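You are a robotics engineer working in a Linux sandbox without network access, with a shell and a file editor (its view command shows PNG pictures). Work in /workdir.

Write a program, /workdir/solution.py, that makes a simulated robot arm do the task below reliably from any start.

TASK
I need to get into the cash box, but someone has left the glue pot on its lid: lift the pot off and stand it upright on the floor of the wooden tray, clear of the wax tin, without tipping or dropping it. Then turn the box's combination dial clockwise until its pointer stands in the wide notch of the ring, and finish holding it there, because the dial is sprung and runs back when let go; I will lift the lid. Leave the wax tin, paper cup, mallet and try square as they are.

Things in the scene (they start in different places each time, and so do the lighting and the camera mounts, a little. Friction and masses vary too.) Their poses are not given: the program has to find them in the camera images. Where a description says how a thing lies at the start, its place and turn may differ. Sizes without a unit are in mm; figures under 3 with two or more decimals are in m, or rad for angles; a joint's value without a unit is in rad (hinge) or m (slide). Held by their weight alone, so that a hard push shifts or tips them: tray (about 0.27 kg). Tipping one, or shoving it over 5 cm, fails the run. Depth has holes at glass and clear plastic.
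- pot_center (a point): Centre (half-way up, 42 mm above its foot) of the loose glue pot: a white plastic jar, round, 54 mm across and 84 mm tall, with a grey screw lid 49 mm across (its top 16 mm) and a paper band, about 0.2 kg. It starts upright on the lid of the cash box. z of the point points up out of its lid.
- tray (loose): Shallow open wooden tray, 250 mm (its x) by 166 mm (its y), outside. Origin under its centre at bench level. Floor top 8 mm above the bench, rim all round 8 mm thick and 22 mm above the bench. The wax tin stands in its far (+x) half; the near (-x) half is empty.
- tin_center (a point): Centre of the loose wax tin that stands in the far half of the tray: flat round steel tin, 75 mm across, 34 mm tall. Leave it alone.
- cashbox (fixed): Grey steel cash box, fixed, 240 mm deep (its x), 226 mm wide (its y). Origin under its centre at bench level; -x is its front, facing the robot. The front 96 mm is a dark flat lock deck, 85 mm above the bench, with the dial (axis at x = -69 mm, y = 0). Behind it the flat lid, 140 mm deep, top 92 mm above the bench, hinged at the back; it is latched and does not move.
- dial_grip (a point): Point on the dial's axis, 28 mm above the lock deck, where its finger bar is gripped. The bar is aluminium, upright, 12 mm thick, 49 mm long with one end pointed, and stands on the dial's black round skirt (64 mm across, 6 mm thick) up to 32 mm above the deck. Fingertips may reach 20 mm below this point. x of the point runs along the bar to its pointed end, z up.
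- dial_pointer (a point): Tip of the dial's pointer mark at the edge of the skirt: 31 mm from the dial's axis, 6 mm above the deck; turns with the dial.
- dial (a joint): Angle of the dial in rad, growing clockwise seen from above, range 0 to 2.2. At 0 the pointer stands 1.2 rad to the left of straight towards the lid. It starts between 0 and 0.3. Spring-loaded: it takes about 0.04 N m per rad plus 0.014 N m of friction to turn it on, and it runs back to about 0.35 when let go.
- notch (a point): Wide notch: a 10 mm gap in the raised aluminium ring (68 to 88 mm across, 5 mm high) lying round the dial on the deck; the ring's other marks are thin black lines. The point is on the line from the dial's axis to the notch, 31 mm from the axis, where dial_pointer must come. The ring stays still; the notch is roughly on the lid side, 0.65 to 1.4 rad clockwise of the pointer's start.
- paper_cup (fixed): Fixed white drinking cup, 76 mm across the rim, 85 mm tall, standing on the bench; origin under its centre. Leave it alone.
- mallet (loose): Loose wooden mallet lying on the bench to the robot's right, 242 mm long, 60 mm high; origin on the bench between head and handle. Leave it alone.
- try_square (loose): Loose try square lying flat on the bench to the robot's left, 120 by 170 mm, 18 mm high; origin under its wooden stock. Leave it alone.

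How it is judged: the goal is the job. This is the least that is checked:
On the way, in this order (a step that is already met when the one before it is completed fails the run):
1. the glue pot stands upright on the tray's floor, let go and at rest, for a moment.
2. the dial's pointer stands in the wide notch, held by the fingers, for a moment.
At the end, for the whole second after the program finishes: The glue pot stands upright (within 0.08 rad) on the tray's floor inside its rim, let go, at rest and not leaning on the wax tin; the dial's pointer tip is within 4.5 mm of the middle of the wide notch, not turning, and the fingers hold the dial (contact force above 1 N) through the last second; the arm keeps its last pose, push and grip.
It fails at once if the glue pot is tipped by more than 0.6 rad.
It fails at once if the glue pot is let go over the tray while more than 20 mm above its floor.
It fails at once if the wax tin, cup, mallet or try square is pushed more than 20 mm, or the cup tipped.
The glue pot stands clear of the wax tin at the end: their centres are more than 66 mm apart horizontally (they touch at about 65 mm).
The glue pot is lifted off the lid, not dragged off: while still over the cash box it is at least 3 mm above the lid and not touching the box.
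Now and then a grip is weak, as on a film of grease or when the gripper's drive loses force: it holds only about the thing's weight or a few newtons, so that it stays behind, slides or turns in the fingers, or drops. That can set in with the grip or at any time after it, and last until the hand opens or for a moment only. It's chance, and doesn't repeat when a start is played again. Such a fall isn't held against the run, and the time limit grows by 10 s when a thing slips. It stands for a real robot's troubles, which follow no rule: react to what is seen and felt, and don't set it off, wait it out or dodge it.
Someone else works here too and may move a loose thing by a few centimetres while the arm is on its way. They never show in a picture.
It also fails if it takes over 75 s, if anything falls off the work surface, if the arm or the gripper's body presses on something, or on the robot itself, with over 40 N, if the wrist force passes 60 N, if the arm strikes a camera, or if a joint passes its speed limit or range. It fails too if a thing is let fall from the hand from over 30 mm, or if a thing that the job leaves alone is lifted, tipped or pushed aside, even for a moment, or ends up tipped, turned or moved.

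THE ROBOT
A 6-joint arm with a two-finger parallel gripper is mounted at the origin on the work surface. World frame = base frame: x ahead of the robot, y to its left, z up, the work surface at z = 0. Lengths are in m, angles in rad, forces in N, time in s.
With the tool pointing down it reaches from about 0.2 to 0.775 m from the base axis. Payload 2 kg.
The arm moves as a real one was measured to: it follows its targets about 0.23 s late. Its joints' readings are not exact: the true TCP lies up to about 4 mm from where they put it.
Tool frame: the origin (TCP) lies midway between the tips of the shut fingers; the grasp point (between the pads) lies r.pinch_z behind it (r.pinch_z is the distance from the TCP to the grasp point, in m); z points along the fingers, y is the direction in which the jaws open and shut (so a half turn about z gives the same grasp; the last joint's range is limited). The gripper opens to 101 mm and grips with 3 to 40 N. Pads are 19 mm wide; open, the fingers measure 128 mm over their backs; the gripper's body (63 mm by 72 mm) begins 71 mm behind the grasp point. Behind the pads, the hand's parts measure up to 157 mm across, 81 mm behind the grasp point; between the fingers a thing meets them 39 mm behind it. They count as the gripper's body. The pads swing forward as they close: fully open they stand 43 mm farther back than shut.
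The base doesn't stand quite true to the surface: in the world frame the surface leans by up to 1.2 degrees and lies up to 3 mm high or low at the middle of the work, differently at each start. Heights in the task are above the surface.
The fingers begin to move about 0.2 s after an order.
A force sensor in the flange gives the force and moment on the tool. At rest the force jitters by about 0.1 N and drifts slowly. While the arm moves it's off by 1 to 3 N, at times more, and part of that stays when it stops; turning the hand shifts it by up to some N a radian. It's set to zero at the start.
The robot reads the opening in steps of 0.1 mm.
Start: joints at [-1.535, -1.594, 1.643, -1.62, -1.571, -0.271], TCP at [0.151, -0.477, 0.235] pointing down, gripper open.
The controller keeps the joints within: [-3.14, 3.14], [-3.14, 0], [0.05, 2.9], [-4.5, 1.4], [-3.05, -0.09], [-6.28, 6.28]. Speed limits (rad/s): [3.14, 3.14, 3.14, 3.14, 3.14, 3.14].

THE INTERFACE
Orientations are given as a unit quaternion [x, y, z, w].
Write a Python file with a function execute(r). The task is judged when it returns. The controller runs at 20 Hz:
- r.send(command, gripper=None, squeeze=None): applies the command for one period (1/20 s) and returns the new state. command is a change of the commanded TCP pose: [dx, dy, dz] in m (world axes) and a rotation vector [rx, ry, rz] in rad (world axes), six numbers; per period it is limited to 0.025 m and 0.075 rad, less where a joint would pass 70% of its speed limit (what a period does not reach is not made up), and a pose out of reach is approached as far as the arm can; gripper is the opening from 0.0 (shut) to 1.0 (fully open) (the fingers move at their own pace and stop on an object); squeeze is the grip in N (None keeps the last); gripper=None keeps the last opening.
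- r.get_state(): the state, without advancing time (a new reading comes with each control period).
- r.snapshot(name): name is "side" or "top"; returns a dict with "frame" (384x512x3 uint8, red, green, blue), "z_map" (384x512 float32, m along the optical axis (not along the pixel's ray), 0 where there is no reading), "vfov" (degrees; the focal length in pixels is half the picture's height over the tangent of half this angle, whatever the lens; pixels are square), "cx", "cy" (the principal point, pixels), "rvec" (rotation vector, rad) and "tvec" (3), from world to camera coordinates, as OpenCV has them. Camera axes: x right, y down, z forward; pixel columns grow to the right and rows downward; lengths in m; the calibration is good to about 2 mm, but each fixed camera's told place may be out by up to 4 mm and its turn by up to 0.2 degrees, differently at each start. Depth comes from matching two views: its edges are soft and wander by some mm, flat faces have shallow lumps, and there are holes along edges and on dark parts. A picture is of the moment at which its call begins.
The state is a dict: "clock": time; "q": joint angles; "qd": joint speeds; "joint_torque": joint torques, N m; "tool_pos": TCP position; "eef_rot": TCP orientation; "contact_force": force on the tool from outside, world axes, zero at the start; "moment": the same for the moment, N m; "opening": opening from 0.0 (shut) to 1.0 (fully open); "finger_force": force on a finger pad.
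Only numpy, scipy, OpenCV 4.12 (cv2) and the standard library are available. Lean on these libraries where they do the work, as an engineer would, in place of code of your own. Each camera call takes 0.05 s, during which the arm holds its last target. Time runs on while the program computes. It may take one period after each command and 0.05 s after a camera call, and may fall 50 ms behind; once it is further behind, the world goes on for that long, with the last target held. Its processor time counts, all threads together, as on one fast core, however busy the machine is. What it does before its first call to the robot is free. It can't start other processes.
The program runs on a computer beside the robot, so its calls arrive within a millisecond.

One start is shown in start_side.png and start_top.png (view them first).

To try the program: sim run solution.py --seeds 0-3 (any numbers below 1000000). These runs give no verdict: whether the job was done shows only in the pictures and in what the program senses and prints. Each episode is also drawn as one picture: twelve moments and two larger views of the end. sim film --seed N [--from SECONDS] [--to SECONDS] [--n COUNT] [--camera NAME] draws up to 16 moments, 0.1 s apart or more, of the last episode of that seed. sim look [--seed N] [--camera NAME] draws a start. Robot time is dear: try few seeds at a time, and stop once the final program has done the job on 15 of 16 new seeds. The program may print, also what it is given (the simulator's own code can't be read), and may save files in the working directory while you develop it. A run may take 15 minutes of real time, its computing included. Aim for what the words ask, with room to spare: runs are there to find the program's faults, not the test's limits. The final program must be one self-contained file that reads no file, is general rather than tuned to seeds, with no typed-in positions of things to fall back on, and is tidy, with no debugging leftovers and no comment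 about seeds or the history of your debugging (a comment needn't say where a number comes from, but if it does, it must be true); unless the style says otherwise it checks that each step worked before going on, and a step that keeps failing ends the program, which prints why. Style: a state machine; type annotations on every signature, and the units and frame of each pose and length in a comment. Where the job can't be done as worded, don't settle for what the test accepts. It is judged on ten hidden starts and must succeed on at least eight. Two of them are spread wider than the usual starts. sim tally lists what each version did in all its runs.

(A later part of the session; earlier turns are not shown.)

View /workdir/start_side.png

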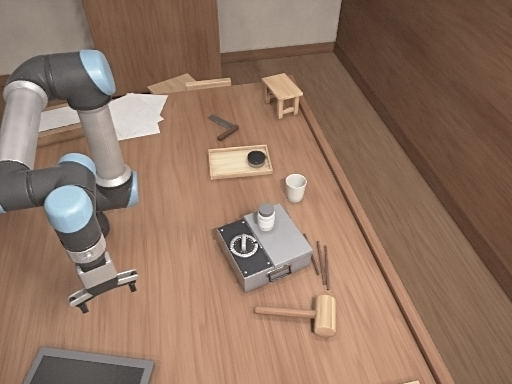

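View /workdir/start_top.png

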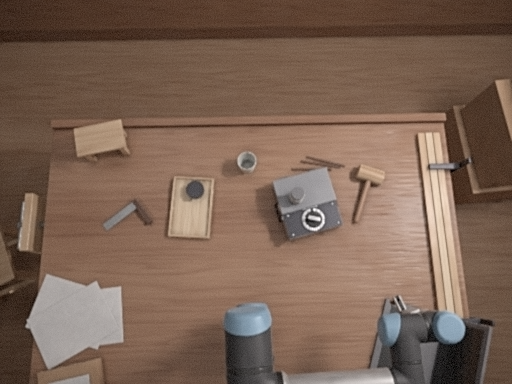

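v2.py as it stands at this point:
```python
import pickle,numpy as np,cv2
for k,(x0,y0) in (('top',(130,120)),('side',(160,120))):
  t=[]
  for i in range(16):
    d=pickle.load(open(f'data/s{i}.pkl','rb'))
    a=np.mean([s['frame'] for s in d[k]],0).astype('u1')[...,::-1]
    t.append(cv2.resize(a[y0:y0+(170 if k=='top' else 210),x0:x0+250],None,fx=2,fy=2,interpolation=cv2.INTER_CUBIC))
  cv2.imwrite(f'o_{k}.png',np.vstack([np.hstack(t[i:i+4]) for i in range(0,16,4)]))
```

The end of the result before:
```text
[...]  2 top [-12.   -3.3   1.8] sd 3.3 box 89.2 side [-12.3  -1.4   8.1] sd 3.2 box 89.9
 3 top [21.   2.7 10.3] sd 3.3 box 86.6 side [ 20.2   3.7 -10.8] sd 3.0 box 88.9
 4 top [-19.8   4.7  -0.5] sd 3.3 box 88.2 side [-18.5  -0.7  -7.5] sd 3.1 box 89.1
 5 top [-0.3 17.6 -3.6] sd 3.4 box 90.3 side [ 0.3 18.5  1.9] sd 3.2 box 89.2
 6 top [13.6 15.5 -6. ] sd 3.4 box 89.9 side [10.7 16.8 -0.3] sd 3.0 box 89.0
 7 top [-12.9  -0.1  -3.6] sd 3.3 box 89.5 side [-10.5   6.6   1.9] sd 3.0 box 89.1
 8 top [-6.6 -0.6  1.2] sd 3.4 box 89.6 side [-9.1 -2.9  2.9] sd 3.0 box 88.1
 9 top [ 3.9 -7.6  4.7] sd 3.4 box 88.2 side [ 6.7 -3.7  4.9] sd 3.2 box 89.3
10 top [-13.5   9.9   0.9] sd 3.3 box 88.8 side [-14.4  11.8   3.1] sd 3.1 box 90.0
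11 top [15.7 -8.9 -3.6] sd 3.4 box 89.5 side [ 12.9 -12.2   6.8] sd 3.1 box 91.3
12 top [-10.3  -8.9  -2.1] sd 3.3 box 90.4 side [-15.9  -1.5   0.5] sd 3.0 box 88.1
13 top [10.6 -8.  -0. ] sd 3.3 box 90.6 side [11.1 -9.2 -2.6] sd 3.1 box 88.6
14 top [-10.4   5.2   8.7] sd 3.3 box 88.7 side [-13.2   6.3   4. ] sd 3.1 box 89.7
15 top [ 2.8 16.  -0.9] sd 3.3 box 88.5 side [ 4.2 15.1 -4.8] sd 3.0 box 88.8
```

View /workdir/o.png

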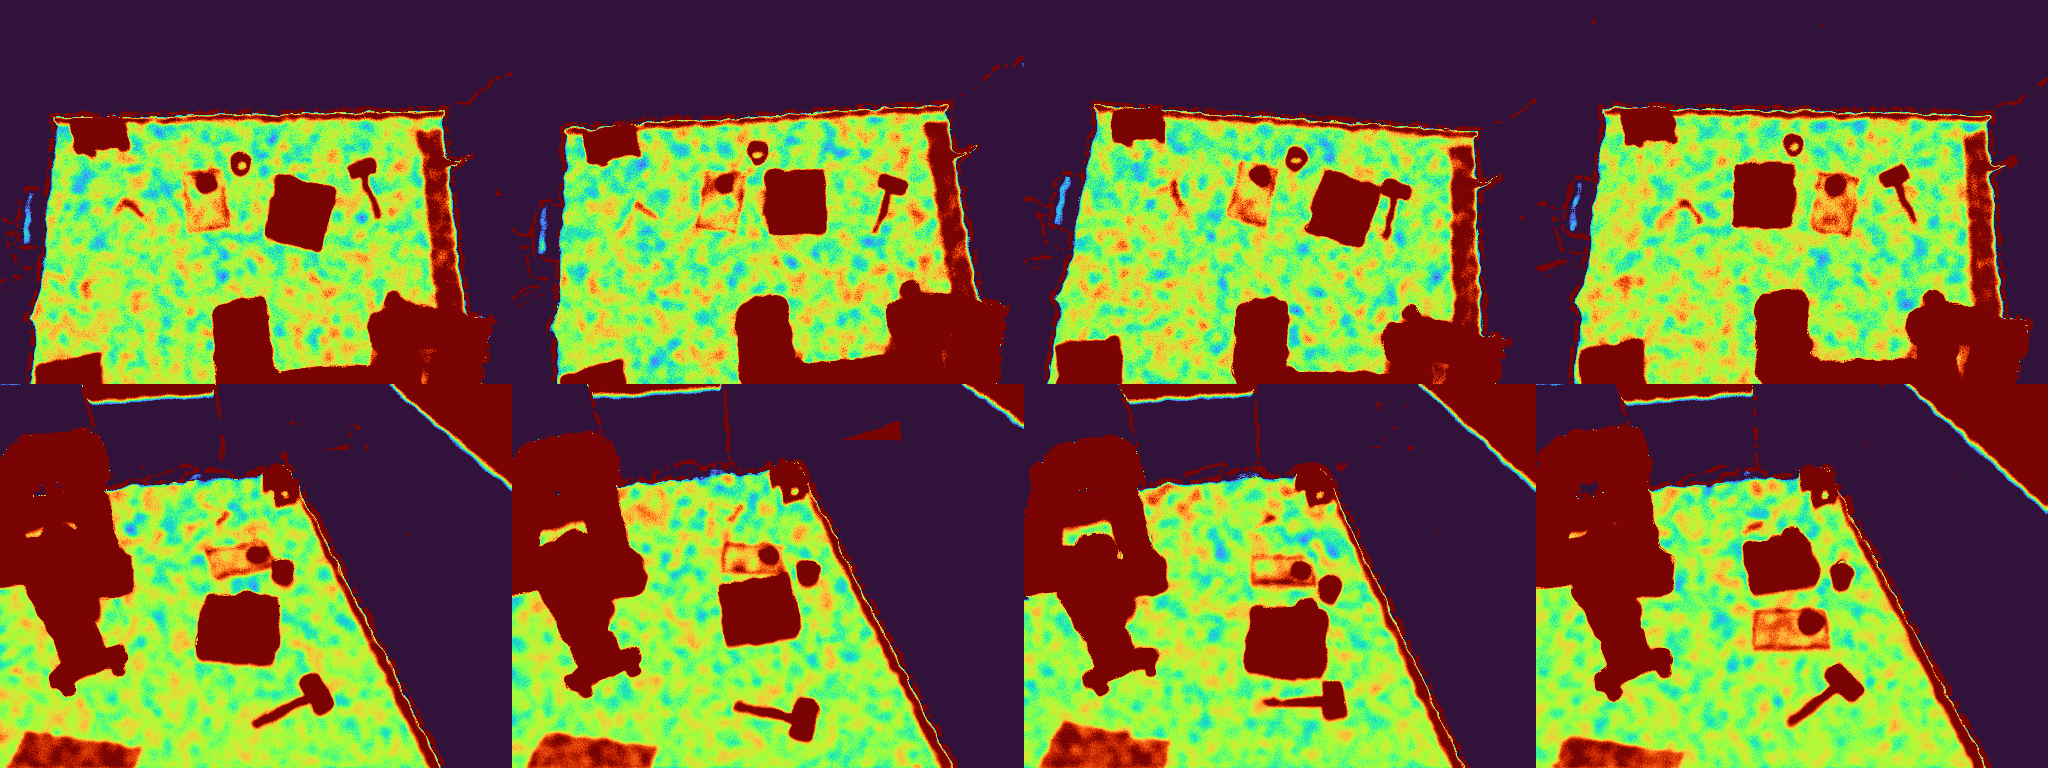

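```bash
cd /workdir; cat > per.py <<'E'
from __future__ import annotations

from dataclasses import dataclass, replace
from enum import Enum, auto
from typing import Any, Callable

import cv2
import numpy as np
from scipy import ndimage, optimize
from scipy.spatial.transform import Rotation

Array = np.ndarray

# Sizes from the task, in m; heights are above the bench.
POT_RADIUS, POT_HEIGHT = 0.027, 0.084
POT_CAP_RADIUS, POT_CAP_HEIGHT = 0.0245, 0.016
TRAY_HALF = np.array([0.125, 0.083])
TRAY_FLOOR, TRAY_RIM, TRAY_WALL = 0.008, 0.022, 0.008
TIN_RADIUS, TIN_TOP = 0.0375, 0.042
BOX_HALF = np.array([0.120, 0.113])
DECK, LID = 0.085, 0.092
DIAL_X = -0.069
RING_INNER, RING_OUTER, RING_TOP = 0.034, 0.044, DECK + 0.005
NOTCH_WIDTH = 0.010
BAR_THICKNESS, BAR_LENGTH, BAR_TOP = 0.012, 0.049, DECK + 0.032

WORK_MIDDLE = np.array([0.55, 0.0, 0.0])  # m, world frame
WORK_HALF = np.array([0.36, 0.55])  # m, half the size of the searched part of the bench
CELL = 0.004  # m, cell of the height map


class StepFailed(Exception):
    """A step did not give the result it should have."""


def heading(yaw: float) -> Array:
    """Horizontal unit vector (x, y) at `yaw` rad."""
    return np.array([np.cos(yaw), np.sin(yaw)])


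def turned(xy: Array, yaw: float) -> Array:
    """Points (..., 2) turned anticlockwise by `yaw` rad."""
    return xy @ np.array([heading(yaw), heading(yaw + np.pi / 2)])


def at_height(xy: Array, height: float) -> Array:
    """Points (..., 2) with `height` (m) added as their z."""
    return np.concatenate([xy, np.full(xy.shape[:-1] + (1,), height)], axis=-1)


def square_grid(reach: float, step: float) -> Array:
    """Offsets (n, n, 2) in m out to `reach`; the first index runs along x."""
    count = round(reach / step)
    ticks = np.arange(-count, count + 1) * step
    return np.stack(np.meshgrid(ticks, ticks, indexing="ij"), axis=-1)


def sample(image: Array, pixels: Array) -> Array:
    """Bilinear values of `image` at pixels (rows, n, 2)."""
    return cv2.remap(image, pixels.astype(np.float32), None, cv2.INTER_LINEAR,
                     borderMode=cv2.BORDER_REPLICATE)


def correlation(values: Array, model: Array) -> Array:
    """Correlation coefficient along the last axis."""
    values = values - values.mean(axis=-1, keepdims=True)
    model = model - model.mean(axis=-1, keepdims=True)
    norm = np.linalg.norm(values, axis=-1) * np.linalg.norm(model, axis=-1)
    return (values * model).sum(axis=-1) / (norm + 1e-9)


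@dataclass
class View:
    name: str
    colour: Array
    depth: Array
    focal: float
    centre: Array
    rotation: Rotation  # camera to reference frame
    position: Array

    def project(self, points: Array) -> tuple[Array, Array]:
        local = (points - self.position) @ self.rotation.as_matrix()
        return local[..., :2] / local[..., 2:] * self.focal + self.centre, local[..., 2]

    def cloud(self) -> Array:
        rows, cols = np.nonzero(self.depth)
        rays = at_height((np.c_[cols, rows] - self.centre) / self.focal, 1.0)
        return self.position + self.rotation.apply(rays * self.depth[rows, cols, None])

    def brightness(self, points: Array) -> Array:
        return sample(self.colour, self.project(points)[0]).mean(axis=-1)


def merge(name, shots) -> View:
    depths = np.array([s["z_map"] for s in shots])
    readings = (depths > 0).sum(axis=0)
    first = shots[0]
    rotation = Rotation.from_rotvec(np.ravel(first["rvec"])).inv()
    return View(name, np.mean([s["frame"] for s in shots], axis=0, dtype=np.float32),
        (depths.sum(axis=0) / np.maximum(readings, 1)).astype(np.float32),
        depths.shape[1] / 2 / np.tan(np.radians(first["vfov"]) / 2),
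        np.array([first["cx"], first["cy"]]), rotation, -rotation.apply(np.ravel(first["tvec"])))


def fit_bench(view: View) -> Array:
    points = view.cloud() - WORK_MIDDLE
    points = points[np.all(np.abs(points) < [*WORK_HALF, 0.04], axis=1)]
    design = at_height(points[:, :2], 1.0)
    keep = np.ones(len(points), bool)
    for band in (0.02, 0.012, 0.008, 0.007, 0.007, 0.007):
        plane = np.linalg.lstsq(design[keep], points[keep, 2], rcond=None)[0]
        keep = np.abs(design @ plane - points[:, 2]) < band
    return plane

def calibrate(raw):
    planes={k:fit_bench(v) for k,v in raw.items()}
    slope=np.mean([p[:2] for p in planes.values()],0)
    tilt=Rotation.from_rotvec([slope[1],-slope[0],0])
    out={}
    for k,v in raw.items():
        p=planes[k]
        rel=v.position-WORK_MIDDLE
        above=rel[2]-p[:2]@rel[:2]
        scale=above/(above-p[2])
        out[k]=replace(v,depth=v.depth*np.float32(scale),rotation=tilt.inv()*v.rotation,position=tilt.inv().apply(rel)+WORK_MIDDLE)
    return out
E
cat > v4.py <<'E'
import pickle
from per import *
def load(i):
    d=pickle.load(open(f'data/s{i}.pkl','rb'))
    return calibrate({k:merge(k,d[k]) for k in d})
def box(v):
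    P=v.cloud();P=P[np.all(abs(P[:,:2]-WORK_MIDDLE[:2])<WORK_HALF,1)&(abs(P[:,2]-.089)<.02)]
    g=np.zeros((200,300),'u1');ij=((P[:,:2]-WORK_MIDDLE[:2]+WORK_HALF)/CELL).astype(int);g[ij[:,0],ij[:,1]]=1
    g=cv2.morphologyEx(cv2.morphologyEx(g,cv2.MORPH_CLOSE,np.ones((3,3))),cv2.MORPH_OPEN,np.ones((5,5)))
    l,n=ndimage.label(g);k=np.argmax(np.bincount(l.ravel())[1:])+1
    c,s,a=cv2.minAreaRect(np.argwhere(l==k).astype('f4'))
    return (np.array(c)+.5)*CELL+WORK_MIDDLE[:2]-WORK_HALF,(np.radians(a)+np.pi/4)%(np.pi/2)-np.pi/4,np.array(s)*CELL
if __name__=='__main__':
  t=[]
  for i in range(16):
    V=load(i);c,y,s=box(V['top']);print(i,c.round(3),round(y,2),s.round(3))
    d=c+DIAL_X*heading(y)
    for k in V:
        G=at_height(d+turned(-square_grid(.06,.0005),y),RING_TOP)
        t.append(cv2.remap(V[k].colour,V[k].project(G)[0].astype('f4'),None,cv2.INTER_CUBIC)[...,::-1])
  cv2.imwrite('o.png',np.vstack([np.hstack(t[i:i+8]) for i in range(0,32,8)]).clip(0,255).astype('u1'))
E
python3 v4.py
```

View /workdir/o.png

```text
0 [ 0.543 -0.194] -0.29 [0.227 0.244]
1 [ 0.584 -0.134] -0.03 [0.218 0.244]
2 [ 0.579 -0.263] -0.28 [0.226 0.253]
3 [0.592 0.118] 0.0 [0.22 0.24]
4 [0.538 0.097] 0.06 [0.241 0.231]
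5 [0.454 0.236] 0.0 [0.224 0.236]
6 [0.632 0.138] -0.39 [0.234 0.244]
7 [ 0.534 -0.257] -0.03 [0.225 0.248]
8 [ 0.557 -0.105] 0.19 [0.242 0.227]
9 [ 0.464 -0.233] -0.32 [0.229 0.243]
10 [ 0.627 -0.132] 0.04 [0.242 0.219]
11 [0.471 0.206] -0.08 [0.227 0.243]
12 [0.496 0.162] 0.04 [0.244 0.221]
13 [0.497 0.125] 0.19 [0.241 0.225]
14 [0.601 0.223] -0.28 [0.227 0.25 ]
15 [ 0.537 -0.178] -0.28 [0.222 0.243]
```

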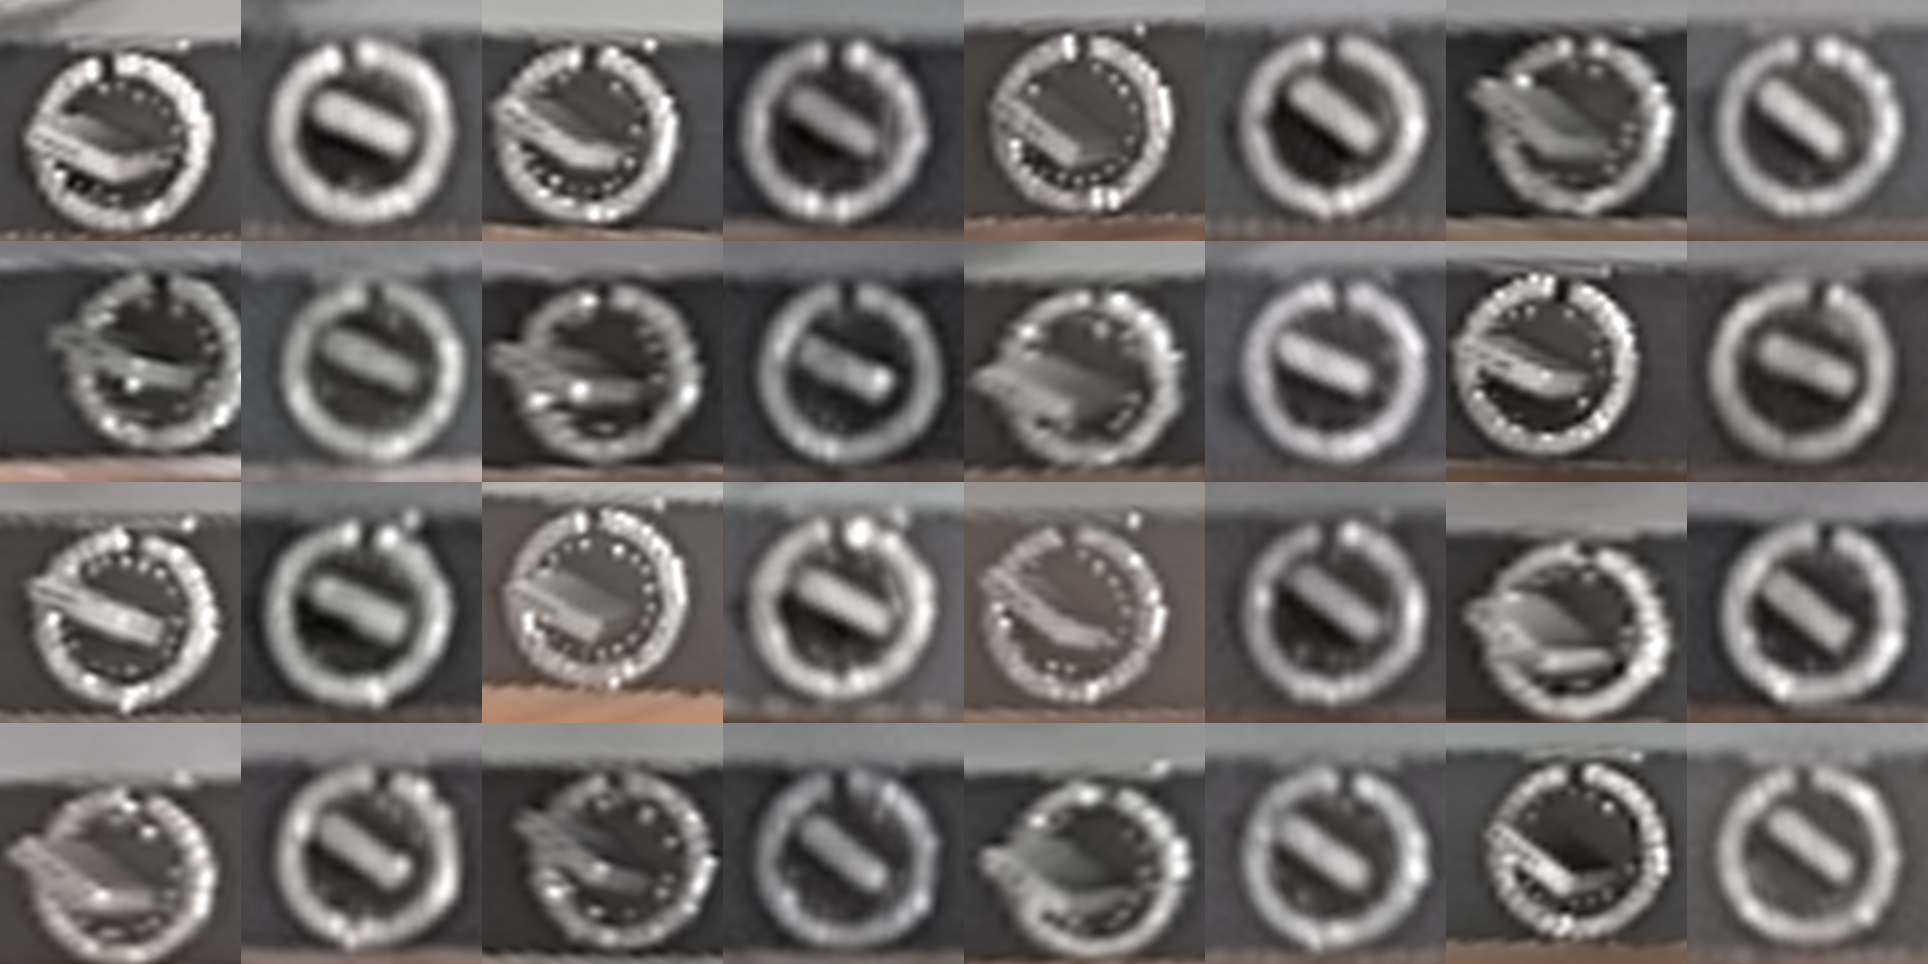

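```bash
cd /workdir; cat >> per.py <<'E'


def height_map(view: View) -> Array:
    """Highest reading (m) in each cell of the work area; NaN where the camera sees nothing."""
    points = view.cloud()
    shape = np.round(2 * WORK_HALF / CELL).astype(int)
    cells = np.floor((points[:, :2] - WORK_MIDDLE[:2] + WORK_HALF) / CELL).astype(int)
    inside = np.all((cells >= 0) & (cells < shape), axis=1)
    heights = np.full(shape, -np.inf, np.float32)
    np.maximum.at(heights, tuple(cells[inside].T), points[inside, 2])
    return np.where(np.isfinite(heights), heights, cv2.dilate(heights, np.ones((3, 3))))


def cell_place(cell: Array) -> Array:
    return (np.asarray(cell) + 0.5) * CELL + WORK_MIDDLE[:2] - WORK_HALF


def find_box(top: View) -> tuple[Array, float]:
    level = (np.abs(height_map(top) - LID) < 0.025).astype(np.uint8)
    level = cv2.morphologyEx(level, cv2.MORPH_CLOSE, np.ones((3, 3)))
    level = ndimage.binary_fill_holes(level).astype(np.float32)
    grid = square_grid(0.2, CELL)
    best = (-np.inf, None, 0.0)
    for yaw in np.arange(-0.78, 0.79, 0.04):
        beyond = (np.abs(turned(grid, -yaw)) - BOX_HALF).max(axis=-1)
        inside = beyond < 0
        kernel = (inside * 1.0 - (~inside & (beyond < 0.02))) / inside.sum()
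        score = cv2.filter2D(level, -1, kernel, borderType=cv2.BORDER_CONSTANT)
        if score.max() > best[0]:
            best = (score.max(), np.unravel_index(score.argmax(), score.shape), yaw)
    if best[0] < 0.6:
        raise StepFailed("the cash box is not in the picture")
    return cell_place(best[1]), float(best[2])


def search(score, start, reach, step):
    """Coarse to fine"""
    for _ in range(2):
        places = start + square_grid(reach, step).reshape(-1, 2)
        scores = score(places)
        start, reach, step = places[scores.argmax()], step, step / 4
    return start, float(scores.max())


def find_ring(view, guess):
    around = np.array([heading(a) for a in np.linspace(0, 2 * np.pi, 48, endpoint=False)])
    radii = np.array([0.029, 0.037, 0.041, 0.049])
    spots = (radii[:, None, None] * around).reshape(-1, 2)
    model = np.repeat([0.0, 1.0, 1.0, 0.0], len(around))
    def score(places):
        return correlation(np.log(view.brightness(at_height(places[:, None] + spots, RING_TOP)) + 10), model)
    return search(score, guess, 0.024, 0.002)


def notch_profile(view, centre, angles):
    """Darkness of the ring at each angle compared with its neighbours."""
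    spokes = np.array([heading(a) for a in angles])
    spots = centre + spokes[:, None] * np.linspace(0.036, 0.042, 4)[:, None]
    light = view.brightness(at_height(spots, RING_TOP)).mean(axis=1)
    step = angles[1] - angles[0]
    light = np.minimum(light, np.median(light))/np.median(light)
    return 1 - ndimage.gaussian_filter1d(light, 0.07 / step)


def find_bar(view, centre, yaws):
    spots = square_grid(0.026, 0.002).reshape(-1, 2)
    spots = spots[np.linalg.norm(spots, axis=1) < 0.025]
    light = view.brightness(at_height(centre + spots[None], BAR_TOP - 0.003))
    across = np.array([heading(y + np.pi / 2) for y in yaws]) @ spots.T
    scores = correlation(light, np.exp(-(across / (0.6*BAR_THICKNESS)) ** 2))
    return float(yaws[scores.argmax()]), float(scores.max())


def edge_strength(view, points, normals):
    """points (m,n,3), normals (n,3) -> contrast (m,n), visible (m,n)"""
    pixels, distance = view.project(points)
    middle = points[len(points) // 2]
    base = view.project(middle)[0]
    along = view.project(middle + 0.001 * normals)[0] - base
    across = 0.7 * along[:, ::-1] * [1, -1] / np.linalg.norm(along, axis=1, keepdims=True)
    one, other = sample(view.colour, pixels + across), sample(view.colour, pixels - across)
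    contrast = np.linalg.norm((one - other) / (one + other + 20), axis=-1)
    depth = cv2.remap(view.depth, pixels.astype(np.float32), None, cv2.INTER_NEAREST)
    hidden = (depth > 0) & (depth < distance - 0.04)
    return np.where(hidden, 0, np.sqrt(contrast))


def arc(radius, height, angles):
    out = np.c_[np.cos(angles), np.sin(angles)]
    return at_height(radius * out, height), at_height(out[:, ::-1] * [-1, 1], 0.0)


def pot_outline(view, guess, foot):
    sight = view.position[:2] - guess
    facing = np.arctan2(sight[1], sight[0])
    parts = [arc(POT_CAP_RADIUS, foot + POT_HEIGHT, np.linspace(0, 2 * np.pi, 24, endpoint=False)),
             arc(POT_RADIUS, foot + 0.002, facing + np.linspace(-1.3, 1.3, 12))]
    rise = (view.position[2]-foot)/np.linalg.norm(sight)
    if rise < 2:
        parts.append(arc(POT_CAP_RADIUS, foot + POT_HEIGHT-POT_CAP_HEIGHT, facing + np.linspace(-1.3, 1.3, 12)))
        for side in (-1, 1):
            flank = POT_RADIUS * heading(facing + side * np.pi / 2)
            parts.append((np.array([[*flank, foot + h] for h in np.linspace(0.005, 0.06, 12)]), np.tile([0, 0, 1.0], (12, 1))))
    return np.vstack([p for p, _ in parts]), np.vstack([t for _, t in parts])


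def fit_outline(view, outline, guess, reach):
    points, tangents = outline
    def score(places):
        return edge_strength(view, at_height(places, 0.0)[:, None] + points, tangents).mean(axis=1)
    return search(score, guess, reach, 0.002)


def pot_blob(view, near, reach, foot):
    points = view.cloud()
    points = points[(np.abs(points[:, 2] - foot - POT_HEIGHT + 0.008) < 0.016) & (np.linalg.norm(points[:, :2] - near, axis=1) < reach)]
    if len(points) < 15:
        return None
    return np.median(points[:, :2], axis=0)


def tray_outline(yaw):
    points, tangents = [], []
    for half in (TRAY_HALF, TRAY_HALF - TRAY_WALL):
        corners = turned(half * [[1, 1], [-1, 1], [-1, -1], [1, -1]], yaw)
        for a, b in zip(corners, np.roll(corners, 1, axis=0)):
            count = round(np.linalg.norm(b - a) / 0.016)
            points += list(np.linspace(a, b, count + 2)[1:-1])
            tangents += [(b - a) / np.linalg.norm(b - a)] * count
    return at_height(np.array(points), TRAY_RIM), at_height(np.array(tangents), 0.0)


def tray_guess(top):
    heights = height_map(top)
    low = np.where((heights > -0.02) & (heights < 0.055), heights, 0).astype(np.float32)
    grid = square_grid(0.18, CELL)
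    best = (-np.inf, None, 0.0)
    for yaw in np.arange(-np.pi / 2, np.pi / 2, 0.08):
        local = turned(grid, -yaw)
        beyond = (np.abs(local) - TRAY_HALF).max(axis=-1)
        model = np.select([beyond > 0, beyond > -TRAY_WALL], [0, TRAY_RIM], TRAY_FLOOR)
        region = beyond < 0.025
        kernel = np.where(region, model - model[region].mean(), 0)
        score = cv2.filter2D(np.minimum(low,0.018), -1, kernel / (kernel ** 2).sum(), borderType=cv2.BORDER_CONSTANT)
        if score.max() > best[0]:
            best = (score.max(), np.unravel_index(score.argmax(), score.shape), yaw)
    return cell_place(best[1]), float(best[2]), best[0]


def fit_tray(view, centre, yaw, reach, swing):
    fits = [(*fit_outline(view, tray_outline(y), centre, reach), y) for y in yaw + np.arange(-swing, swing + 1e-6, 0.03)]
    place, score, yaw = max(fits, key=lambda f: f[1])
    return place, yaw, score
E
cat > v5.py <<'E'
import time
from v4 import *
def draw(im,v,P,col):
    for p in v.project(P)[0]: cv2.circle(im,tuple(np.round((p+.5)*4-.5).astype(int)),1,col,-1)
T={'top':[],'side':[]}
for i in range(16):
    t0=time.process_time()
    V=load(i);c,y=find_box(V['top']);o=f'{i:2d} y{y:5.2f}'
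    R={k:find_ring(V[k],c+DIAL_X*heading(y)) for k in V}
    A=y+np.arange(-.9,.9,.005)
    N={k:notch_profile(V[k],R[k][0],A) for k in V}
    b=find_bar(V['top'],R['top'][0],y+np.arange(-1.2,1.6,.01))
    o+=f" ring d{((R['side'][0]-R['top'][0])*1e3).round(1)} {R['top'][1]:.2f} {R['side'][1]:.2f} notch "+' '.join(f'{A[N[k].argmax()]-y:.3f}({N[k].max():.2f})' for k in V)+f' bar {b[0]-y:.2f}({b[1]:.2f})'
    g=pot_blob(V['top'],c,.17,LID); Pp={}
    for k in V:
        gg=pot_blob(V[k],c,.17,LID)
        Pp[k]=fit_outline(V[k],pot_outline(V[k],gg,LID),gg,.014)
    o+=f" pot {((Pp['side'][0]-Pp['top'][0]-R['side'][0]+R['top'][0])*1e3).round(1)} {Pp['top'][1]:.2f} {Pp['side'][1]:.2f} blob {((g-Pp['top'][0])*1e3).round()}{((gg-Pp['side'][0])*1e3).round()}"
    tc,ty,ts=tray_guess(V['top']);Tr={k:fit_tray(V[k],tc,ty,.024,.15) for k in V}
    o+=f" tray {ts:.2f} {((tc-Tr['top'][0])*1e3).round()} {((Tr['side'][0]-Tr['top'][0]-R['side'][0]+R['top'][0])*1e3).round()} {Tr['top'][1]:.2f} {Tr['side'][1]:.2f} {Tr['top'][2]:.2f} {Tr['side'][2]:.2f} t{time.process_time()-t0:.1f}"
    print(o)
    for k in V:
        im=cv2.resize(V[k].colour[...,::-1].astype('u1'),None,fx=4,fy=4,interpolation=cv2.INTER_CUBIC)
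        draw(im,V[k],pot_outline(V[k],Pp[k][0],LID)[0]+[*Pp[k][0],0],(0,0,255))
        draw(im,V[k],tray_outline(Tr[k][1])[0]+[*Tr[k][0],0],(255,0,0))
        for p,s in (([*Pp[k][0],.13],80),([*Tr[k][0],.02],170)):
            u=(V[k].project(np.array(p))[0]*4).astype(int);T[k].append(cv2.resize(im[u[1]-s:u[1]+s,u[0]-s:u[0]+s],(240,240)))
t=T['top']+T['side']
cv2.imwrite('o.png',np.vstack([np.hstack(t[i:i+8]) for i in range(0,64,8)]))
E
python3 v5.py
```

View /workdir/o.png

```text
 0 y-0.30 ring d[-6.5  0. ] 0.92 0.85 notch 0.220(0.56) 0.170(0.45) bar 1.17(0.92) pot [0.3 0.7] 0.29 0.45 blob [-2.  1.][4. 0.] tray 0.45 [16.  3.] [ 2. -1.] 0.10 0.10 0.48 0.45 t1.4
 1 y-0.02 ring d[-2.   2.5] 0.91 0.85 notch -0.045(0.53) -0.045(0.47) bar 1.01(0.93) pot [-0.3  2.1] 0.29 0.44 blob [-2. -1.][ 0. -6.] tray 0.43 [11.  2.] [ 9. -4.] -0.21 -0.21 0.46 0.41 t1.3
 2 y-0.26 ring d[0.5 2.5] 0.89 0.85 notch -0.015(0.37) -0.045(0.44) bar 0.92(0.90) pot [ 3.7 -0.2] 0.32 0.46 blob [-2.  1.][-7. -2.] tray 0.52 [12.  1.] [9. 0.] -0.16 -0.16 0.47 0.40 t1.3
 3 y-0.02 ring d[-0.5 -8. ] 0.90 0.82 notch 0.035(0.33) 0.015(0.39) bar 0.90(0.95) pot [3.4 1.2] 0.32 0.48 blob [ 2. -2.][-1.  5.] tray 0.50 [  0. -10.] [-1. -8.] -0.16 -0.16 0.53 0.46 t1.3
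 4 y 0.06 ring d[  4.5 -13.5] 0.88 0.80 notch 0.000(0.57) -0.020(0.40) bar 1.14(0.93) pot [0.7 1.6] 0.37 0.44 blob [-2. -3.][-8.  9.] tray 0.49 [-9.  2.] [-12.   2.] -0.05 -0.05 0.43 0.57 t1.3
 5 y 0.02 ring d[-0.5  0.5] 0.91 0.82 notch 0.025(0.39) 0.010(0.53) bar 1.15(0.91) pot [0.1 3. ] 0.42 0.49 blob [1. 1.][ 1. -3.] tray 0.43 [ 2. -9.] [ -2. -22.] -0.24 -0.24 0.49 0.45 t1.3
 6 y-0.38 ring d[-3.  3.] 0.91 0.80 notch -0.100(0.25) -0.100(0.37) bar 1.14(0.95) pot [ 0.3 -0.3] 0.33 0.47 blob [ 2. -5.][ 4. -7.] tray 0.42 [  8. -12.] [  1. -11.] 0.16 0.16 0.51 0.50 t1.3
 7 y-0.02 ring d[1.5 6.5] 0.89 0.84 notch -0.195(0.61) -0.210(0.51) bar 1.16(0.92) pot [-0.4  0.2] 0.25 0.44 blob [-4. -1.][-5. -7.] tray 0.44 [5. 3.] [5. 1.] -0.07 -0.07 0.50 0.44 t1.4
 8 y 0.18 ring d[-0.5 -5.5] 0.91 0.86 notch -0.120(0.43) -0.130(0.45) bar 1.10(0.93) pot [-0.2  2.9] 0.31 0.47 blob [-2.  3.][-1.  6.] tray 0.49 [14.  3.] [10.  1.] -0.05 -0.08 0.53 0.43 t1.3
 9 y-0.38 ring d[ 6. -1.] 0.88 0.82 notch 0.110(0.38) 0.120(0.38) bar 1.15(0.92) pot [-2.3  1.5] 0.33 0.41 blob [-4.  7.][-7.  6.] tray 0.54 [3. 2.] [-1. -1.] -0.18 -0.18 0.47 0.38 t1.3
10 y 0.06 ring d[-1.5 10. ] 0.91 0.86 notch 0.025(0.33) 0.045(0.44) bar 0.92(0.93) pot [1.7 2.3] 0.27 0.46 blob [-2. -1.][ -2. -13.] tray 0.46 [1. 2.] [-2.  6.] 0.16 0.19 0.45 0.42 t1.3
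11 y-0.06 ring d[-9.  0.] 0.90 0.80 notch -0.185(0.31) -0.155(0.51) bar 0.87(0.96) pot [2.8 2.1] 0.35 0.44 blob [ 3. -2.][ 9. -4.] tray 0.48 [-11. -13.] [-11. -20.] -0.21 -0.18 0.47 0.46 t1.2
12 y 0.02 ring d[-10.   1.] 0.87 0.79 notch -0.210(0.28) -0.175(0.48) bar 1.01(0.93) pot [-0.5  2.2] 0.36 0.50 blob [ 2. -7.][ 12. -10.] tray 0.46 [ 10. -13.] [  5. -20.] 0.22 0.22 0.46 0.41 t1.2
13 y 0.18 ring d[ 0.5 -9. ] 0.86 0.81 notch 0.115(0.39) 0.110(0.52) bar 0.90(0.96) pot [0.7 1.8] 0.37 0.49 blob [-3.  4.][-4. 11.] tray 0.45 [  4. -10.] [ 1. -9.] 0.11 0.11 0.50 0.46 t1.3
14 y-0.26 ring d[-6.5  0. ] 0.90 0.81 notch -0.210(0.34) -0.175(0.36) bar 0.93(0.96) pot [0.6 2.4] 0.33 0.42 blob [-2. -3.][ 3. -5.] tray 0.49 [ 5. -2.] [-1.  1.] -0.24 -0.24 0.43 0.45 t1.3
15 y-0.30 ring d[ 0.  -5.5] 0.91 0.85 notch 0.055(0.56) 0.085(0.42) bar 0.93(0.95) pot [-0.4  0.8] 0.28 0.43 blob [-5.  5.][-5.  9.] tray 0.50 [ 4. -4.] [ -1. -12.] -0.08 -0.08 0.40 0.42 t1.3
```

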